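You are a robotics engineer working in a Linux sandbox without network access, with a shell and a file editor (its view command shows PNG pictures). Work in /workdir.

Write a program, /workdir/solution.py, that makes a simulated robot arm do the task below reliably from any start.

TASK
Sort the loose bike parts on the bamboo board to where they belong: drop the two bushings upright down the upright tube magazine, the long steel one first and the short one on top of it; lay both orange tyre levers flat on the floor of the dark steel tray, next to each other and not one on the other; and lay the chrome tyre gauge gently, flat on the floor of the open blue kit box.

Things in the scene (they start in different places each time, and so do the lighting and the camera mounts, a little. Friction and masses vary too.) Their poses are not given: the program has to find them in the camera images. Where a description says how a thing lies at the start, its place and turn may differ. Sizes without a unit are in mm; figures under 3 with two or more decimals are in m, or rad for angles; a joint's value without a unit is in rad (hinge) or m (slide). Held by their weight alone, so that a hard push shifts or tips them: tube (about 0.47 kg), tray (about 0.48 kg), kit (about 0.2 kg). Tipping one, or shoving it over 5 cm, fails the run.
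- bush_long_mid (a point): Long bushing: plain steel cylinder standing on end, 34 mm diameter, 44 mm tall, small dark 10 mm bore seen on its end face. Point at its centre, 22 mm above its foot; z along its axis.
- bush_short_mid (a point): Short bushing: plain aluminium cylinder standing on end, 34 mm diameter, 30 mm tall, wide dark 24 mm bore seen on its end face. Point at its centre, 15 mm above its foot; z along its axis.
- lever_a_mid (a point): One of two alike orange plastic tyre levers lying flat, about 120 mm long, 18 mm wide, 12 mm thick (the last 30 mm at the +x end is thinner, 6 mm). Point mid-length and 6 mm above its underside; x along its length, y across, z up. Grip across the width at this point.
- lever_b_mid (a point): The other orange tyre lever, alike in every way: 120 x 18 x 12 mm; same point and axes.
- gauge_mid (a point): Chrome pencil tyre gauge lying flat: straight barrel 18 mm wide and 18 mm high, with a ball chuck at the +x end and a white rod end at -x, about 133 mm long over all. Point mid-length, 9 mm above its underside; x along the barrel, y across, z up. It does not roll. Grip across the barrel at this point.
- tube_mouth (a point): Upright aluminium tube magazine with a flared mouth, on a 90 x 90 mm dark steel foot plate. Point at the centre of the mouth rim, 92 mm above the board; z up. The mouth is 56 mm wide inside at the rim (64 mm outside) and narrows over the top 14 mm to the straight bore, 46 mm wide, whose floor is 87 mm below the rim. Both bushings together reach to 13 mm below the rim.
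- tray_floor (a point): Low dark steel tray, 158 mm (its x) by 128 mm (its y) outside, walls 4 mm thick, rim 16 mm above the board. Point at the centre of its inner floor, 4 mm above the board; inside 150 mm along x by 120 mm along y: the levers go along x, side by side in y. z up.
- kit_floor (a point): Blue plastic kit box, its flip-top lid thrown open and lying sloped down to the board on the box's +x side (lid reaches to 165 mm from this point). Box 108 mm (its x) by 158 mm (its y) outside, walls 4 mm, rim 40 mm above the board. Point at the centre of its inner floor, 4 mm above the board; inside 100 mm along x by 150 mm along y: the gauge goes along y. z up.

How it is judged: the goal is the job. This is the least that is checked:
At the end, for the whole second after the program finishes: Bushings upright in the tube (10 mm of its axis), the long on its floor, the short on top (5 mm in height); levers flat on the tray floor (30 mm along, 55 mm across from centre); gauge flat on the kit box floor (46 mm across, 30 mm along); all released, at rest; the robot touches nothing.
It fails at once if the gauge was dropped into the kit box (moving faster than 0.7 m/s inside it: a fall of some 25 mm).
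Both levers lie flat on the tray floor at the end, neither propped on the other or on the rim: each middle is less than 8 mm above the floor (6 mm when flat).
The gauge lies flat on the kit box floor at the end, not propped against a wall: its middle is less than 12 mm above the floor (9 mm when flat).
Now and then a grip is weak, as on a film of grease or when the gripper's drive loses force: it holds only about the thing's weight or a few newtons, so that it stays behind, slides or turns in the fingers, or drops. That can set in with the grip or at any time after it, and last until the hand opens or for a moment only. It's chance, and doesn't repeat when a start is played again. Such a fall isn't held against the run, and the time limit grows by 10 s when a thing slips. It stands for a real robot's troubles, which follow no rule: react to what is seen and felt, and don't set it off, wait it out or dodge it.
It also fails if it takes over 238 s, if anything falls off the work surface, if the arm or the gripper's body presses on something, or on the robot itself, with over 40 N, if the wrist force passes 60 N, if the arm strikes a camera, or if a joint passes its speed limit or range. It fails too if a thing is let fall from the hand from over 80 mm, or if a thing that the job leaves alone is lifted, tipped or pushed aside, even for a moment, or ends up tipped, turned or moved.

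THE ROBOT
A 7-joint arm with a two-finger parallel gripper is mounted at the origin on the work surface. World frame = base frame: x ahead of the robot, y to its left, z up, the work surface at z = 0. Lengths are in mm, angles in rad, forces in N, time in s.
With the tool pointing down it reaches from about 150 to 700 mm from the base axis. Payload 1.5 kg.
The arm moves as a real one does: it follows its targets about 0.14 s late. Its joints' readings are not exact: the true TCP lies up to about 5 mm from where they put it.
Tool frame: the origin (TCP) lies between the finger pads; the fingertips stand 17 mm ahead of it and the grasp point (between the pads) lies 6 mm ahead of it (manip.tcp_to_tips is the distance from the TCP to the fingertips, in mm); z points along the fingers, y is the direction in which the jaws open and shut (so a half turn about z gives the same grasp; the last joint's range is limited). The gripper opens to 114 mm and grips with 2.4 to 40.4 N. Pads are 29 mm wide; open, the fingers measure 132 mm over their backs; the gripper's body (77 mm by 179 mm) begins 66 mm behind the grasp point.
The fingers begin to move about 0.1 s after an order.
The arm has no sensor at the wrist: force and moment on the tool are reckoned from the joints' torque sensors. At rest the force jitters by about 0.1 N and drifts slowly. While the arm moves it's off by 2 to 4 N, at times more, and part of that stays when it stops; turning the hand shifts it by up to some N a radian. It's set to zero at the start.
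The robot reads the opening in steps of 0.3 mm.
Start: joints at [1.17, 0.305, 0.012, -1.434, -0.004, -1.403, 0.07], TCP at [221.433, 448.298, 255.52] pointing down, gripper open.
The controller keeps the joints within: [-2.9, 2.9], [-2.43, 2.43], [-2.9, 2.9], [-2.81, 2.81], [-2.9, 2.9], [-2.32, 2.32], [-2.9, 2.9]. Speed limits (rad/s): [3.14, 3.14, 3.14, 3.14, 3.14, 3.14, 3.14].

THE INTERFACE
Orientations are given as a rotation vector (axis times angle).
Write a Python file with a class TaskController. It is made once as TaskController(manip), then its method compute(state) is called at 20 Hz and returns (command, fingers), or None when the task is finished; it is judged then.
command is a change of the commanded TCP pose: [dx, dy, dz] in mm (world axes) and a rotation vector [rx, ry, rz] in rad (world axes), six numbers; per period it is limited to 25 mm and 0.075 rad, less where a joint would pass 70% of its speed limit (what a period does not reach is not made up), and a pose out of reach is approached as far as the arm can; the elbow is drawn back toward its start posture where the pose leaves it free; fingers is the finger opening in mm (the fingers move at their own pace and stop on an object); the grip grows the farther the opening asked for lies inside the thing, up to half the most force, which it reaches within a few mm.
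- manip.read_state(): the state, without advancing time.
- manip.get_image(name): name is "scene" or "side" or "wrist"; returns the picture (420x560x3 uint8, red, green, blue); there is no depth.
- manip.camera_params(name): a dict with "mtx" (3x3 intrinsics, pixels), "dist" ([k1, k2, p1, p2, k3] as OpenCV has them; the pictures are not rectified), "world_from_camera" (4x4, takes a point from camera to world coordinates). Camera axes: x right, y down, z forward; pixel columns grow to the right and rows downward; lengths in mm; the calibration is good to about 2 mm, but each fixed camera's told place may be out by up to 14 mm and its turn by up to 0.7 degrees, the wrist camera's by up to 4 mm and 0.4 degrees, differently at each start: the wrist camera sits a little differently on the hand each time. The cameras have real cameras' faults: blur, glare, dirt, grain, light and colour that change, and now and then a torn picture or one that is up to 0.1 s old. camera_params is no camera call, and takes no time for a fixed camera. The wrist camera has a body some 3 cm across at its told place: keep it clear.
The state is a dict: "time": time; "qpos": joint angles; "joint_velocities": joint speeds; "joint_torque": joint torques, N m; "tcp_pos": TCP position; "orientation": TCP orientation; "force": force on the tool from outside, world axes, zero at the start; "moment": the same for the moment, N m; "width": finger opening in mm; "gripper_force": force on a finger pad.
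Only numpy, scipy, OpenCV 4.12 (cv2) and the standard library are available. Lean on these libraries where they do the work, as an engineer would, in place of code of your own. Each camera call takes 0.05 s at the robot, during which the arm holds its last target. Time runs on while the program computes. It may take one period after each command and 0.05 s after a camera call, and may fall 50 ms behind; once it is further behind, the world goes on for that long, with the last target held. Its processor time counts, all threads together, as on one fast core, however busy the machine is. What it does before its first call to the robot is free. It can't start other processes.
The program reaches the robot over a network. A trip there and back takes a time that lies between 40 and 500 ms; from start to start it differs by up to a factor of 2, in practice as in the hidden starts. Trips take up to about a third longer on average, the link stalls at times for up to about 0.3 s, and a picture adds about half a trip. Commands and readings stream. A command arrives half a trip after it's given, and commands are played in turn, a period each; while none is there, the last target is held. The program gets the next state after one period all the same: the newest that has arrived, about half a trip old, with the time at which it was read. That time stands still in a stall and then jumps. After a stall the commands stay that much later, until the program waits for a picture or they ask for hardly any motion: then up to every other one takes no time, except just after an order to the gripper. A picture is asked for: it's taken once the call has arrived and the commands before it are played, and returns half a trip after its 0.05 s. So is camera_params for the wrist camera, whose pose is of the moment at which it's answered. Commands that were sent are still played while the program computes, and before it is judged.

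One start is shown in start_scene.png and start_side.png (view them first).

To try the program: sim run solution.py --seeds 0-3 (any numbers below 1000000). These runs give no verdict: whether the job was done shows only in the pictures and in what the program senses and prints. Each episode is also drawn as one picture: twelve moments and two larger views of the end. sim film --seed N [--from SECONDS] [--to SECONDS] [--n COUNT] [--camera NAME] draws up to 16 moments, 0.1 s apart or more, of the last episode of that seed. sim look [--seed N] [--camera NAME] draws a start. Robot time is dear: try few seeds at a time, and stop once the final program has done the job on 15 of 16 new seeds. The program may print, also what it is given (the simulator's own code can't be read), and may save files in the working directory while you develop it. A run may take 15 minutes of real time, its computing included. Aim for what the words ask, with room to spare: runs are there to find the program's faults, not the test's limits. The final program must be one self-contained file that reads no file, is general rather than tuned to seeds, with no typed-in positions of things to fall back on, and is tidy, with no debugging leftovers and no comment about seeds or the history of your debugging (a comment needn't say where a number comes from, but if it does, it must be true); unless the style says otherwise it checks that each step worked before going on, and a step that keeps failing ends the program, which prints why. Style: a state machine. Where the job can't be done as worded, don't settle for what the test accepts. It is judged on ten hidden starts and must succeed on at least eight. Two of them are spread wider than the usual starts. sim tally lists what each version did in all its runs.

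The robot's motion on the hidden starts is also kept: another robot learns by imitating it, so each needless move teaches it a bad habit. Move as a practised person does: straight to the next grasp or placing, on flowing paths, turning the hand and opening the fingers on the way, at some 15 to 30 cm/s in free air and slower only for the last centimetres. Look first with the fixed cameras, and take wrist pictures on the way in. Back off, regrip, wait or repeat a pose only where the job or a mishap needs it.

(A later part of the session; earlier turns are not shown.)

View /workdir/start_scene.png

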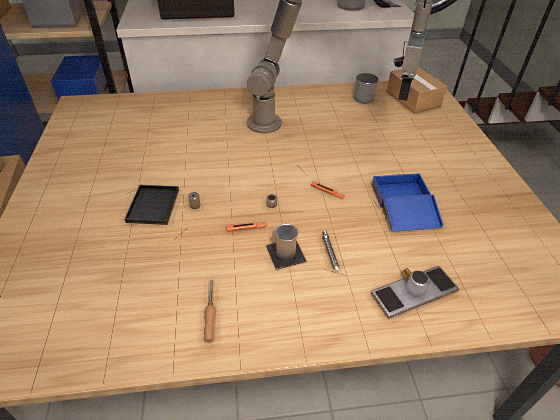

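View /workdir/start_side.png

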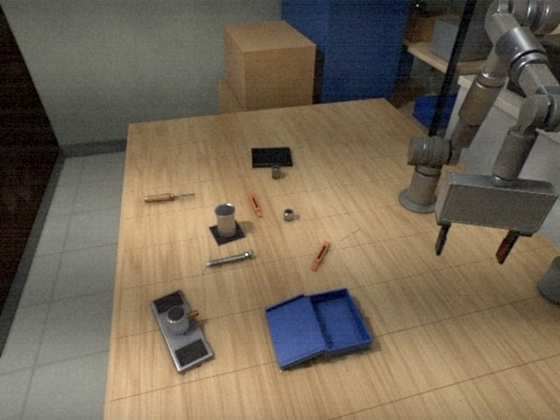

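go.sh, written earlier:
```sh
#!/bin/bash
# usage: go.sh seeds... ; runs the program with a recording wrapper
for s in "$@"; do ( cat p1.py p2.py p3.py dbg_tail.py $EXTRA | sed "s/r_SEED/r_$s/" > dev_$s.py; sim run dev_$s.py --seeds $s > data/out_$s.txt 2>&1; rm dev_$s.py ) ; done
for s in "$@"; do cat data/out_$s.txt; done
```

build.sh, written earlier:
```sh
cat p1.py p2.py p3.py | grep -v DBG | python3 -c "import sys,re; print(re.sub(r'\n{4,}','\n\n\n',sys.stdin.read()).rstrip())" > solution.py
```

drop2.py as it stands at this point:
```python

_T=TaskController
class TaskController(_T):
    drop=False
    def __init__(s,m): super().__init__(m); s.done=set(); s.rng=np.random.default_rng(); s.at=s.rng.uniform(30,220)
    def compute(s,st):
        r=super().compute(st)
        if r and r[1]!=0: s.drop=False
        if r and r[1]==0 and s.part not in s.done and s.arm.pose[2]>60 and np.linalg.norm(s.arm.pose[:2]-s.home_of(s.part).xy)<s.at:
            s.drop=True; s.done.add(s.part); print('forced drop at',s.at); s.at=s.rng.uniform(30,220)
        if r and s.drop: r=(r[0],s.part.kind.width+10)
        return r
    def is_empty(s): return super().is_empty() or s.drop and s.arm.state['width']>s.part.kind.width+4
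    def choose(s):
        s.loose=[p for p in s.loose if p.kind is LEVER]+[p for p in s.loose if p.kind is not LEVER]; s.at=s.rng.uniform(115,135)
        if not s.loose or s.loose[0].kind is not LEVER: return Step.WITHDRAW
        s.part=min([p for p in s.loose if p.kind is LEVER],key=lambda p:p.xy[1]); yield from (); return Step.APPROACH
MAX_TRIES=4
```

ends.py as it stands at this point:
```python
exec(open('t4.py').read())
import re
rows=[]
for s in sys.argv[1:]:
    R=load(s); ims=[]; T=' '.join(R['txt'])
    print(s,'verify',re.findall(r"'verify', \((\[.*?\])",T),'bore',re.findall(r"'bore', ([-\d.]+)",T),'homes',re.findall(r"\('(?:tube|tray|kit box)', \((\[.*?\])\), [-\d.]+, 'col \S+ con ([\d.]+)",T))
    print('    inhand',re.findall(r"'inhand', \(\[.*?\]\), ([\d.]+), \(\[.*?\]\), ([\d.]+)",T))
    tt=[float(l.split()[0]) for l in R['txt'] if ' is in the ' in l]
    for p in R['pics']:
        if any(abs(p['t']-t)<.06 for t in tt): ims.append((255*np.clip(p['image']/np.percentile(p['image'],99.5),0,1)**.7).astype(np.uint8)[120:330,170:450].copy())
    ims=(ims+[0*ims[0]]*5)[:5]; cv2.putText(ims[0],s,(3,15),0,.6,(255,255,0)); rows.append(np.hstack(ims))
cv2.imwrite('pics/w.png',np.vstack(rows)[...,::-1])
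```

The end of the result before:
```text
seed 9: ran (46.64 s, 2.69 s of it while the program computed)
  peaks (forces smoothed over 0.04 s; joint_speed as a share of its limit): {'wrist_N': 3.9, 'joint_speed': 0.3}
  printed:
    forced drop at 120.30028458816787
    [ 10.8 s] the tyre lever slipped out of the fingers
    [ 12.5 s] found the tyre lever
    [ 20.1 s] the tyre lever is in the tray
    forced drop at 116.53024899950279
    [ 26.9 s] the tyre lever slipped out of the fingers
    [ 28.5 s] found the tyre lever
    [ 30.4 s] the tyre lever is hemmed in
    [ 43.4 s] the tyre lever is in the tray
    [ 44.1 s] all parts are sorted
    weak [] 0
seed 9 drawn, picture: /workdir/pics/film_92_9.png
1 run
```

```bash
cd /workdir; sed -e 's/if not s.loose or s.loose\[0\].kind is not LEVER/if s.delivered/' -e 's/uniform(115,135)/uniform(105,160)/' drop2.py > drop3.py; cat >> drop3.py <<'E'
    def carry(s):
        if s.done: print('label up:',shows_label(s.view,s.part)); return Step.DONE
        return (yield from super().carry())
E
for i in 1 2 3 4 5; do EXTRA=drop3.py ./go.sh 9 | grep -E "ran|\[ |label"; grep -q edge data/out_9.txt && break; done
```

```bash
cd /workdir; cat data/out_9.txt | tail -5; sed -i '/^MAX_TRIES/d' drop3.py; echo MAX_TRIES=4 >> drop3.py; for i in 1 2 3 4 5; do EXTRA=drop3.py ./go.sh 9 | grep -E "ran|\[ |label|rror"; grep -q -E "edge|rror" data/out_9.txt && break; done
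```

```text
    Traceback (most recent call last):
      File "/workdir/dev_9.py", line 1555
        def carry(s):
    IndentationError: unexpected indent
1 run
seed 9: ran (27.68 s, 2.17 s of it while the program computed)
    [ 10.8 s] the tyre lever slipped out of the fingers
    [ 12.5 s] found the tyre lever
    [ 16.1 s] the tyre lever lies on its edge
    label up: True
    [ 25.2 s] all parts are sorted
```

```bash
cd /workdir; sh build.sh; awk 'length>120{print FILENAME": "FNR}' solution.py; python3 -m pyflakes solution.py; grep -n -i -E "seed|dbg|pickle|open\(" solution.py; sim run solution.py --seeds 1000-1007 | tee data/final_a.txt | grep -v printed
cat > sheet.py <<'E'
import sys,glob,cv2,numpy as np,os
ims=[]
for s in range(int(sys.argv[1]),int(sys.argv[2])+1):
    im=cv2.imread(max(glob.glob(f'pics/film_*_{s}.png'),key=os.path.getmtime))[675:]
    im=np.hstack([im[90:,170:470],im[90:,620:1200]]).copy(); cv2.putText(im,str(s),(3,18),0,.6,(0,255,255),2); ims.append(im)
cv2.imwrite('pics/w.png',np.vstack([np.hstack(ims[i:i+2]) for i in range(0,len(ims),2)]))
E
python3 sheet.py 1000 1007
```

View /workdir/pics/w.png

```text
seed 1000: ran (50.43 s, 2.09 s of it while the program computed)
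  peaks (forces smoothed over 0.04 s; joint_speed as a share of its limit): {'wrist_N': 5.09, 'joint_speed': 0.43}
    [ 11.8 s] the tyre lever is in the tray
    [ 20.6 s] the tyre gauge is in the kit box
    [ 30.2 s] the tyre lever is in the tray
    [ 39.7 s] the long bushing is in the tube
    [ 48.1 s] the short bushing is in the tube
    [ 48.9 s] all parts are sorted
seed 1001: ran (49.59 s, 2.15 s of it while the program computed)
  peaks (forces smoothed over 0.04 s; joint_speed as a share of its limit): {'wrist_N': 7.36, 'joint_speed': 0.37}
    [ 11.1 s] the long bushing is in the tube
    [ 19.1 s] the short bushing is in the tube
    [ 29.6 s] the tyre gauge is in the kit box
    [ 39.9 s] the tyre lever is in the tray
    [ 47.3 s] the tyre lever is in the tray
    [ 48.1 s] all parts are sorted
seed 1002: ran (48.43 s, 2.08 s of it while the program computed)
  peaks (forces smoothed over 0.04 s; joint_speed as a share of its limit): {'wrist_N': 6.52, 'joint_speed': 0.33}
    [ 11.9 s] the long bushing is in the tube
    [ 20.1 s] the short bushing is in the tube
    [ 28.8 s] the tyre gauge is in the kit box
    [ 37.9 s] the tyre lever is in the tray
    [ 46.2 s] the tyre lever is in the tray
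    [ 46.9 s] all parts are sorted
seed 1003: ran (48.83 s, 1.98 s of it while the program computed)
  peaks (forces smoothed over 0.04 s; joint_speed as a share of its limit): {'wrist_N': 4.69, 'joint_speed': 0.45}
    [ 11.1 s] the tyre lever is in the tray
    [ 19.1 s] the tyre lever is in the tray
    [ 27.8 s] the long bushing is in the tube
    [ 36.4 s] the short bushing is in the tube
    [ 46.5 s] the tyre gauge is in the kit box
    [ 47.3 s] all parts are sorted
seed 1004: ran (50.04 s, 1.89 s of it while the program computed)
  peaks (forces smoothed over 0.04 s; joint_speed as a share of its limit): {'wrist_N': 8.18, 'joint_speed': 0.33}
    [ 11.9 s] the long bushing is in the tube
    [ 20.3 s] the short bushing is in the tube
    [ 29.9 s] the tyre lever is in the tray
    [ 38.5 s] the tyre gauge is in the kit box
    [ 47.7 s] the tyre lever is in the tray
    [ 48.5 s] all parts are sorted
seed 1005: ran (62.25 s, 2.31 s of it while the program computed)
  peaks (forces smoothed over 0.04 s; joint_speed as a share of its limit): {'wrist_N': 6.32, 'joint_speed': 0.36}
    [ 13.1 s] the tyre lever is in the tray
    [ 21.8 s] the tyre gauge is in the kit box
    [ 27.0 s] the tyre lever slipped out of the fingers
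    [ 27.7 s] found the tyre lever
    [ 36.2 s] the tyre lever is in the tray
    [ 41.1 s] the long bushing slipped out of the fingers
    [ 41.9 s] found the long bushing
    [ 51.5 s] the long bushing is in the tube
    [ 60.0 s] the short bushing is in the tube
    [ 60.7 s] all parts are sorted
seed 1006: ran (55.03 s, 1.93 s of it while the program computed)
  peaks (forces smoothed over 0.04 s; joint_speed as a share of its limit): {'wrist_N': 5.91, 'joint_speed': 0.5}
    [ 11.1 s] the tyre lever is in the tray
    [ 19.7 s] the long bushing is in the tube
    [ 28.2 s] the tyre lever is in the tray
    [ 33.2 s] the short bushing slipped out of the fingers
    [ 33.9 s] found the short bushing
    [ 42.3 s] the short bushing is in the tube
    [ 52.8 s] the tyre gauge is in the kit box
    [ 53.5 s] all parts are sorted
seed 1007: ran (55.44 s, 2.0 s of it while the program computed)
  peaks (forces smoothed over 0.04 s; joint_speed as a share of its limit): {'wrist_N': 6.85, 'joint_speed': 0.43}
    [ 11.6 s] the tyre gauge is in the kit box
    [ 20.8 s] the long bushing is in the tube
    [ 26.1 s] the short bushing slipped out of the fingers
    [ 26.9 s] found the short bushing
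    [ 34.6 s] the short bushing is in the tube
    [ 45.2 s] the tyre lever is in the tray
    [ 53.2 s] the tyre lever is in the tray
    [ 54.0 s] all parts are sorted
seed 1000 drawn, picture: /workdir/pics/film_106_1000.png
seed 1001 drawn, picture: /workdir/pics/film_106_1001.png
seed 1002 drawn, picture: /workdir/pics/film_106_1002.png
seed 1003 drawn, picture: /workdir/pics/film_106_1003.png
seed 1004 drawn, picture: /workdir/pics/film_106_1004.png
seed 1005 drawn, picture: /workdir/pics/film_106_1005.png
seed 1006 drawn, picture: /workdir/pics/film_106_1006.png
seed 1007 drawn, picture: /workdir/pics/film_106_1007.png
8 run
```

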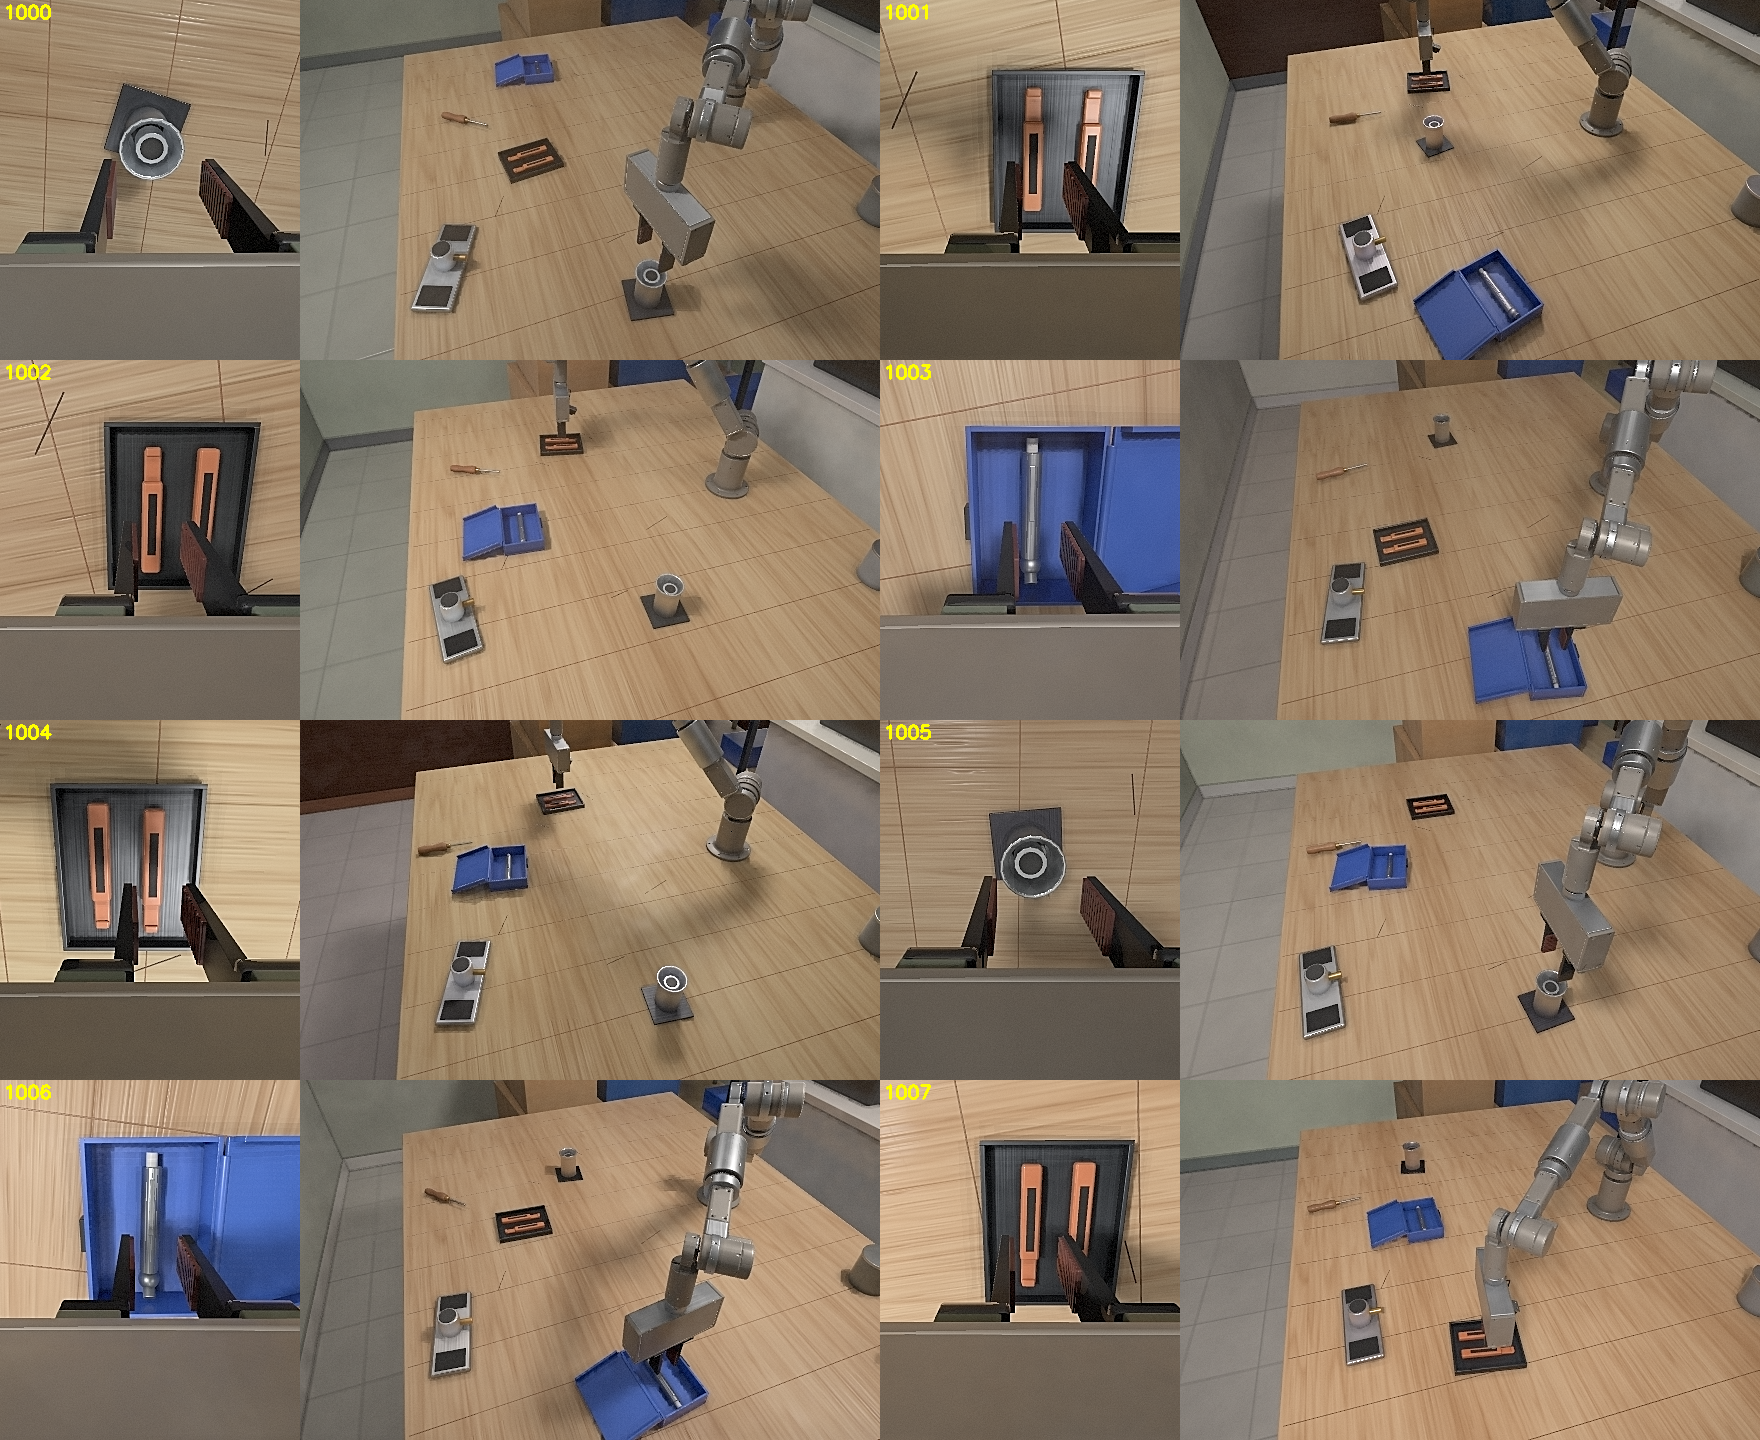

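```bash
cd /workdir; sim run solution.py --seeds 1008-1015 | tee data/final_b.txt | grep -v -E "printed|drawn| is in the "; python3 sheet.py 1008 1015; sim tally | tail -5
```

View /workdir/pics/w.png

```text
seed 1008: ran (53.64 s, 1.86 s of it while the program computed)
  peaks (forces smoothed over 0.04 s; joint_speed as a share of its limit): {'wrist_N': 7.49, 'joint_speed': 0.47}
    [ 52.1 s] all parts are sorted
seed 1009: ran (47.93 s, 1.97 s of it while the program computed)
  peaks (forces smoothed over 0.04 s; joint_speed as a share of its limit): {'wrist_N': 7.33, 'joint_speed': 0.32}
    [ 46.5 s] all parts are sorted
seed 1010: ran (50.4 s, 1.83 s of it while the program computed)
  peaks (forces smoothed over 0.04 s; joint_speed as a share of its limit): {'wrist_N': 5.56, 'joint_speed': 0.48}
    [ 48.9 s] all parts are sorted
seed 1011: ran (51.95 s, 1.93 s of it while the program computed)
  peaks (forces smoothed over 0.04 s; joint_speed as a share of its limit): {'wrist_N': 7.88, 'joint_speed': 0.38}
    [ 50.4 s] all parts are sorted
seed 1012: ran (49.7 s, 2.07 s of it while the program computed)
  peaks (forces smoothed over 0.04 s; joint_speed as a share of its limit): {'wrist_N': 5.62, 'joint_speed': 0.3}
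    [ 48.2 s] all parts are sorted
seed 1013: ran (48.64 s, 2.02 s of it while the program computed)
  peaks (forces smoothed over 0.04 s; joint_speed as a share of its limit): {'wrist_N': 4.81, 'joint_speed': 0.44}
    [ 47.1 s] all parts are sorted
seed 1014: ran (51.12 s, 1.97 s of it while the program computed)
  peaks (forces smoothed over 0.04 s; joint_speed as a share of its limit): {'wrist_N': 3.87, 'joint_speed': 0.53}
    [ 49.5 s] all parts are sorted
seed 1015: ran (47.37 s, 1.97 s of it while the program computed)
  peaks (forces smoothed over 0.04 s; joint_speed as a share of its limit): {'wrist_N': 3.87, 'joint_speed': 0.36}
    [ 45.9 s] all parts are sorted
8 run
version 32, dev_9.py: 1 runs, on seeds 9; peak wrist force 6 N, highest fall 69 mm, largest shift of a thing to be left alone 0 mm
version 33, dev_9.py: 1 runs, on seeds 9; peak wrist force 4 N, highest fall 66 mm, largest shift of a thing to be left alone 0 mm
version 34, dev_9.py: 5 runs, on seeds 9; peak wrist force 0 N, highest fall 0 mm, largest shift of a thing to be left alone 0 mm
version 35, dev_9.py: 1 runs, on seeds 9; peak wrist force 5 N, highest fall 90 mm, largest shift of a thing to be left alone 0 mm
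version 36, solution.py as it stands: 16 runs, on seeds 1000-1015; peak wrist force 8 N, highest fall 55 mm, largest shift of a thing to be left alone 0 mm
```

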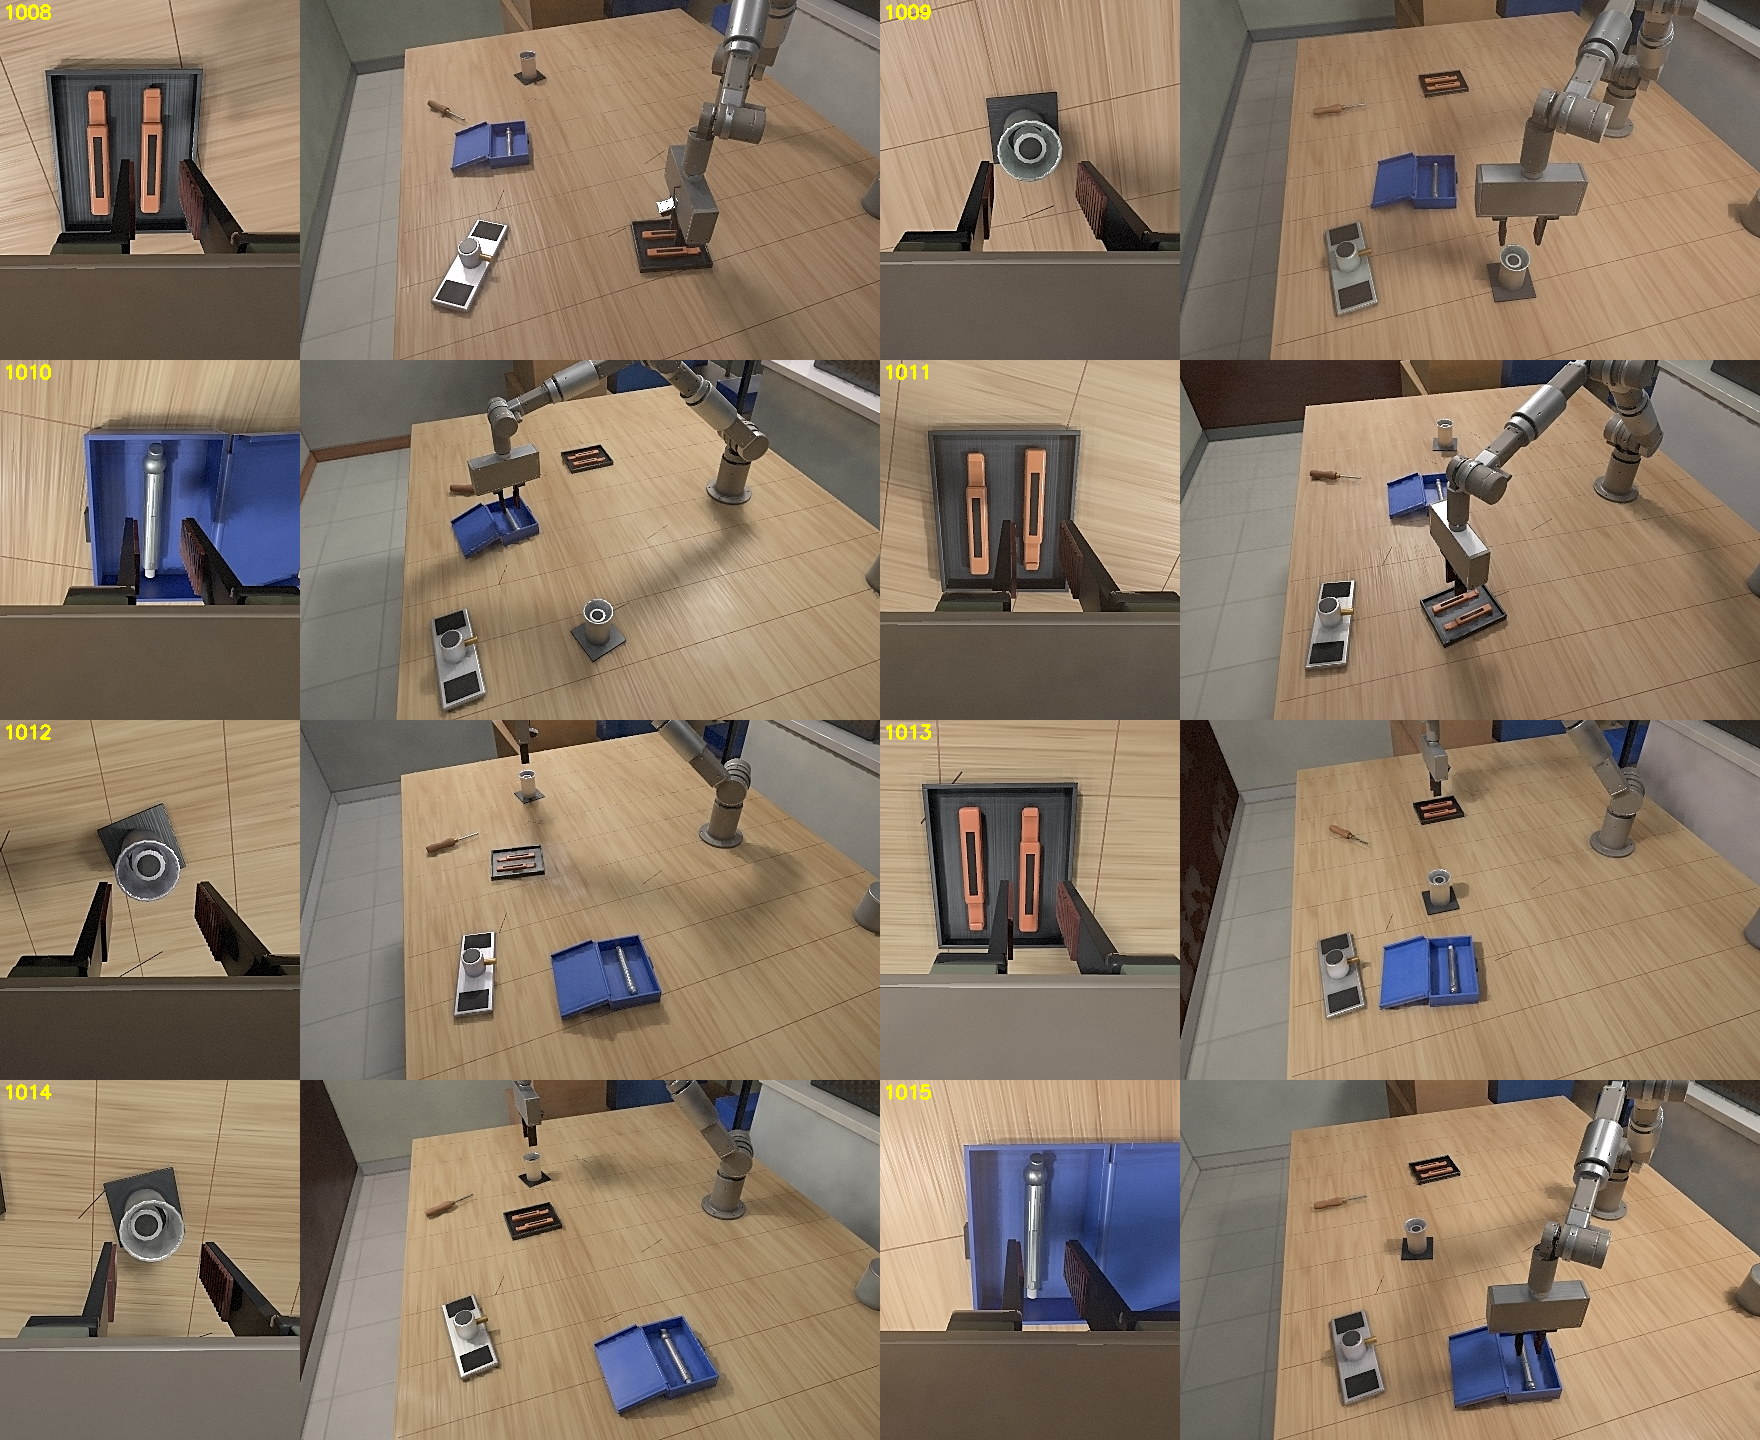

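```bash
cd /workdir; sim tally | cut -c1-190; head -22 solution.py
```

```text
versions 1-24: 83 runs
version 25, dev_20.py: 1 runs, on seeds 20; peak wrist force 8 N, highest fall 45 mm, largest shift of a thing to be left alone 0 mm
version 26, dev_37.py: 1 runs, on seeds 37; peak wrist force 6 N, highest fall 39 mm, largest shift of a thing to be left alone 0 mm
version 27, dev_47.py: 1 runs, on seeds 47; peak wrist force 6 N, highest fall 53 mm, largest shift of a thing to be left alone 0 mm
version 28, dev_52.py: 1 runs, on seeds 52; peak wrist force 10 N, highest fall 45 mm, largest shift of a thing to be left alone 0 mm
version 29, dev_56.py: 1 runs, on seeds 56; peak wrist force 5 N, highest fall 46 mm, largest shift of a thing to be left alone 0 mm
version 30, dev_21.py: 1 runs, on seeds 21; peak wrist force 8 N, highest fall 46 mm, largest shift of a thing to be left alone 0 mm
version 31, dev_9.py: 1 runs, on seeds 9; peak wrist force 4 N, highest fall 57 mm, largest shift of a thing to be left alone 0 mm
version 32, dev_9.py: 1 runs, on seeds 9; peak wrist force 6 N, highest fall 69 mm, largest shift of a thing to be left alone 0 mm
version 33, dev_9.py: 1 runs, on seeds 9; peak wrist force 4 N, highest fall 66 mm, largest shift of a thing to be left alone 0 mm
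version 34, dev_9.py: 5 runs, on seeds 9; peak wrist force 0 N, highest fall 0 mm, largest shift of a thing to be left alone 0 mm
version 35, dev_9.py: 1 runs, on seeds 9; peak wrist force 5 N, highest fall 90 mm, largest shift of a thing to be left alone 0 mm
version 36, solution.py as it stands: 16 runs, on seeds 1000-1015; peak wrist force 8 N, highest fall 55 mm, largest shift of a thing to be left alone 0 mm
"""Sort bike parts: bushings into the tube, tyre levers into the tray, gauge into the kit box.

The two fixed cameras survey the board once.  Each part is then fetched and delivered by a
state machine that takes one wrist picture on the way in to every grasp and every placing.
Lengths are in mm, angles in rad, forces in N and times in s.
"""
import collections
import copy
import enum
import itertools
from dataclasses import dataclass, replace

import cv2
import numpy as np
from scipy import optimize
from scipy.spatial import ConvexHull
from scipy.spatial.distance import cdist
from scipy.spatial.transform import Rotation

cv2.setNumThreads(1)

# ---------------------------------------------------------------------------------- things
```

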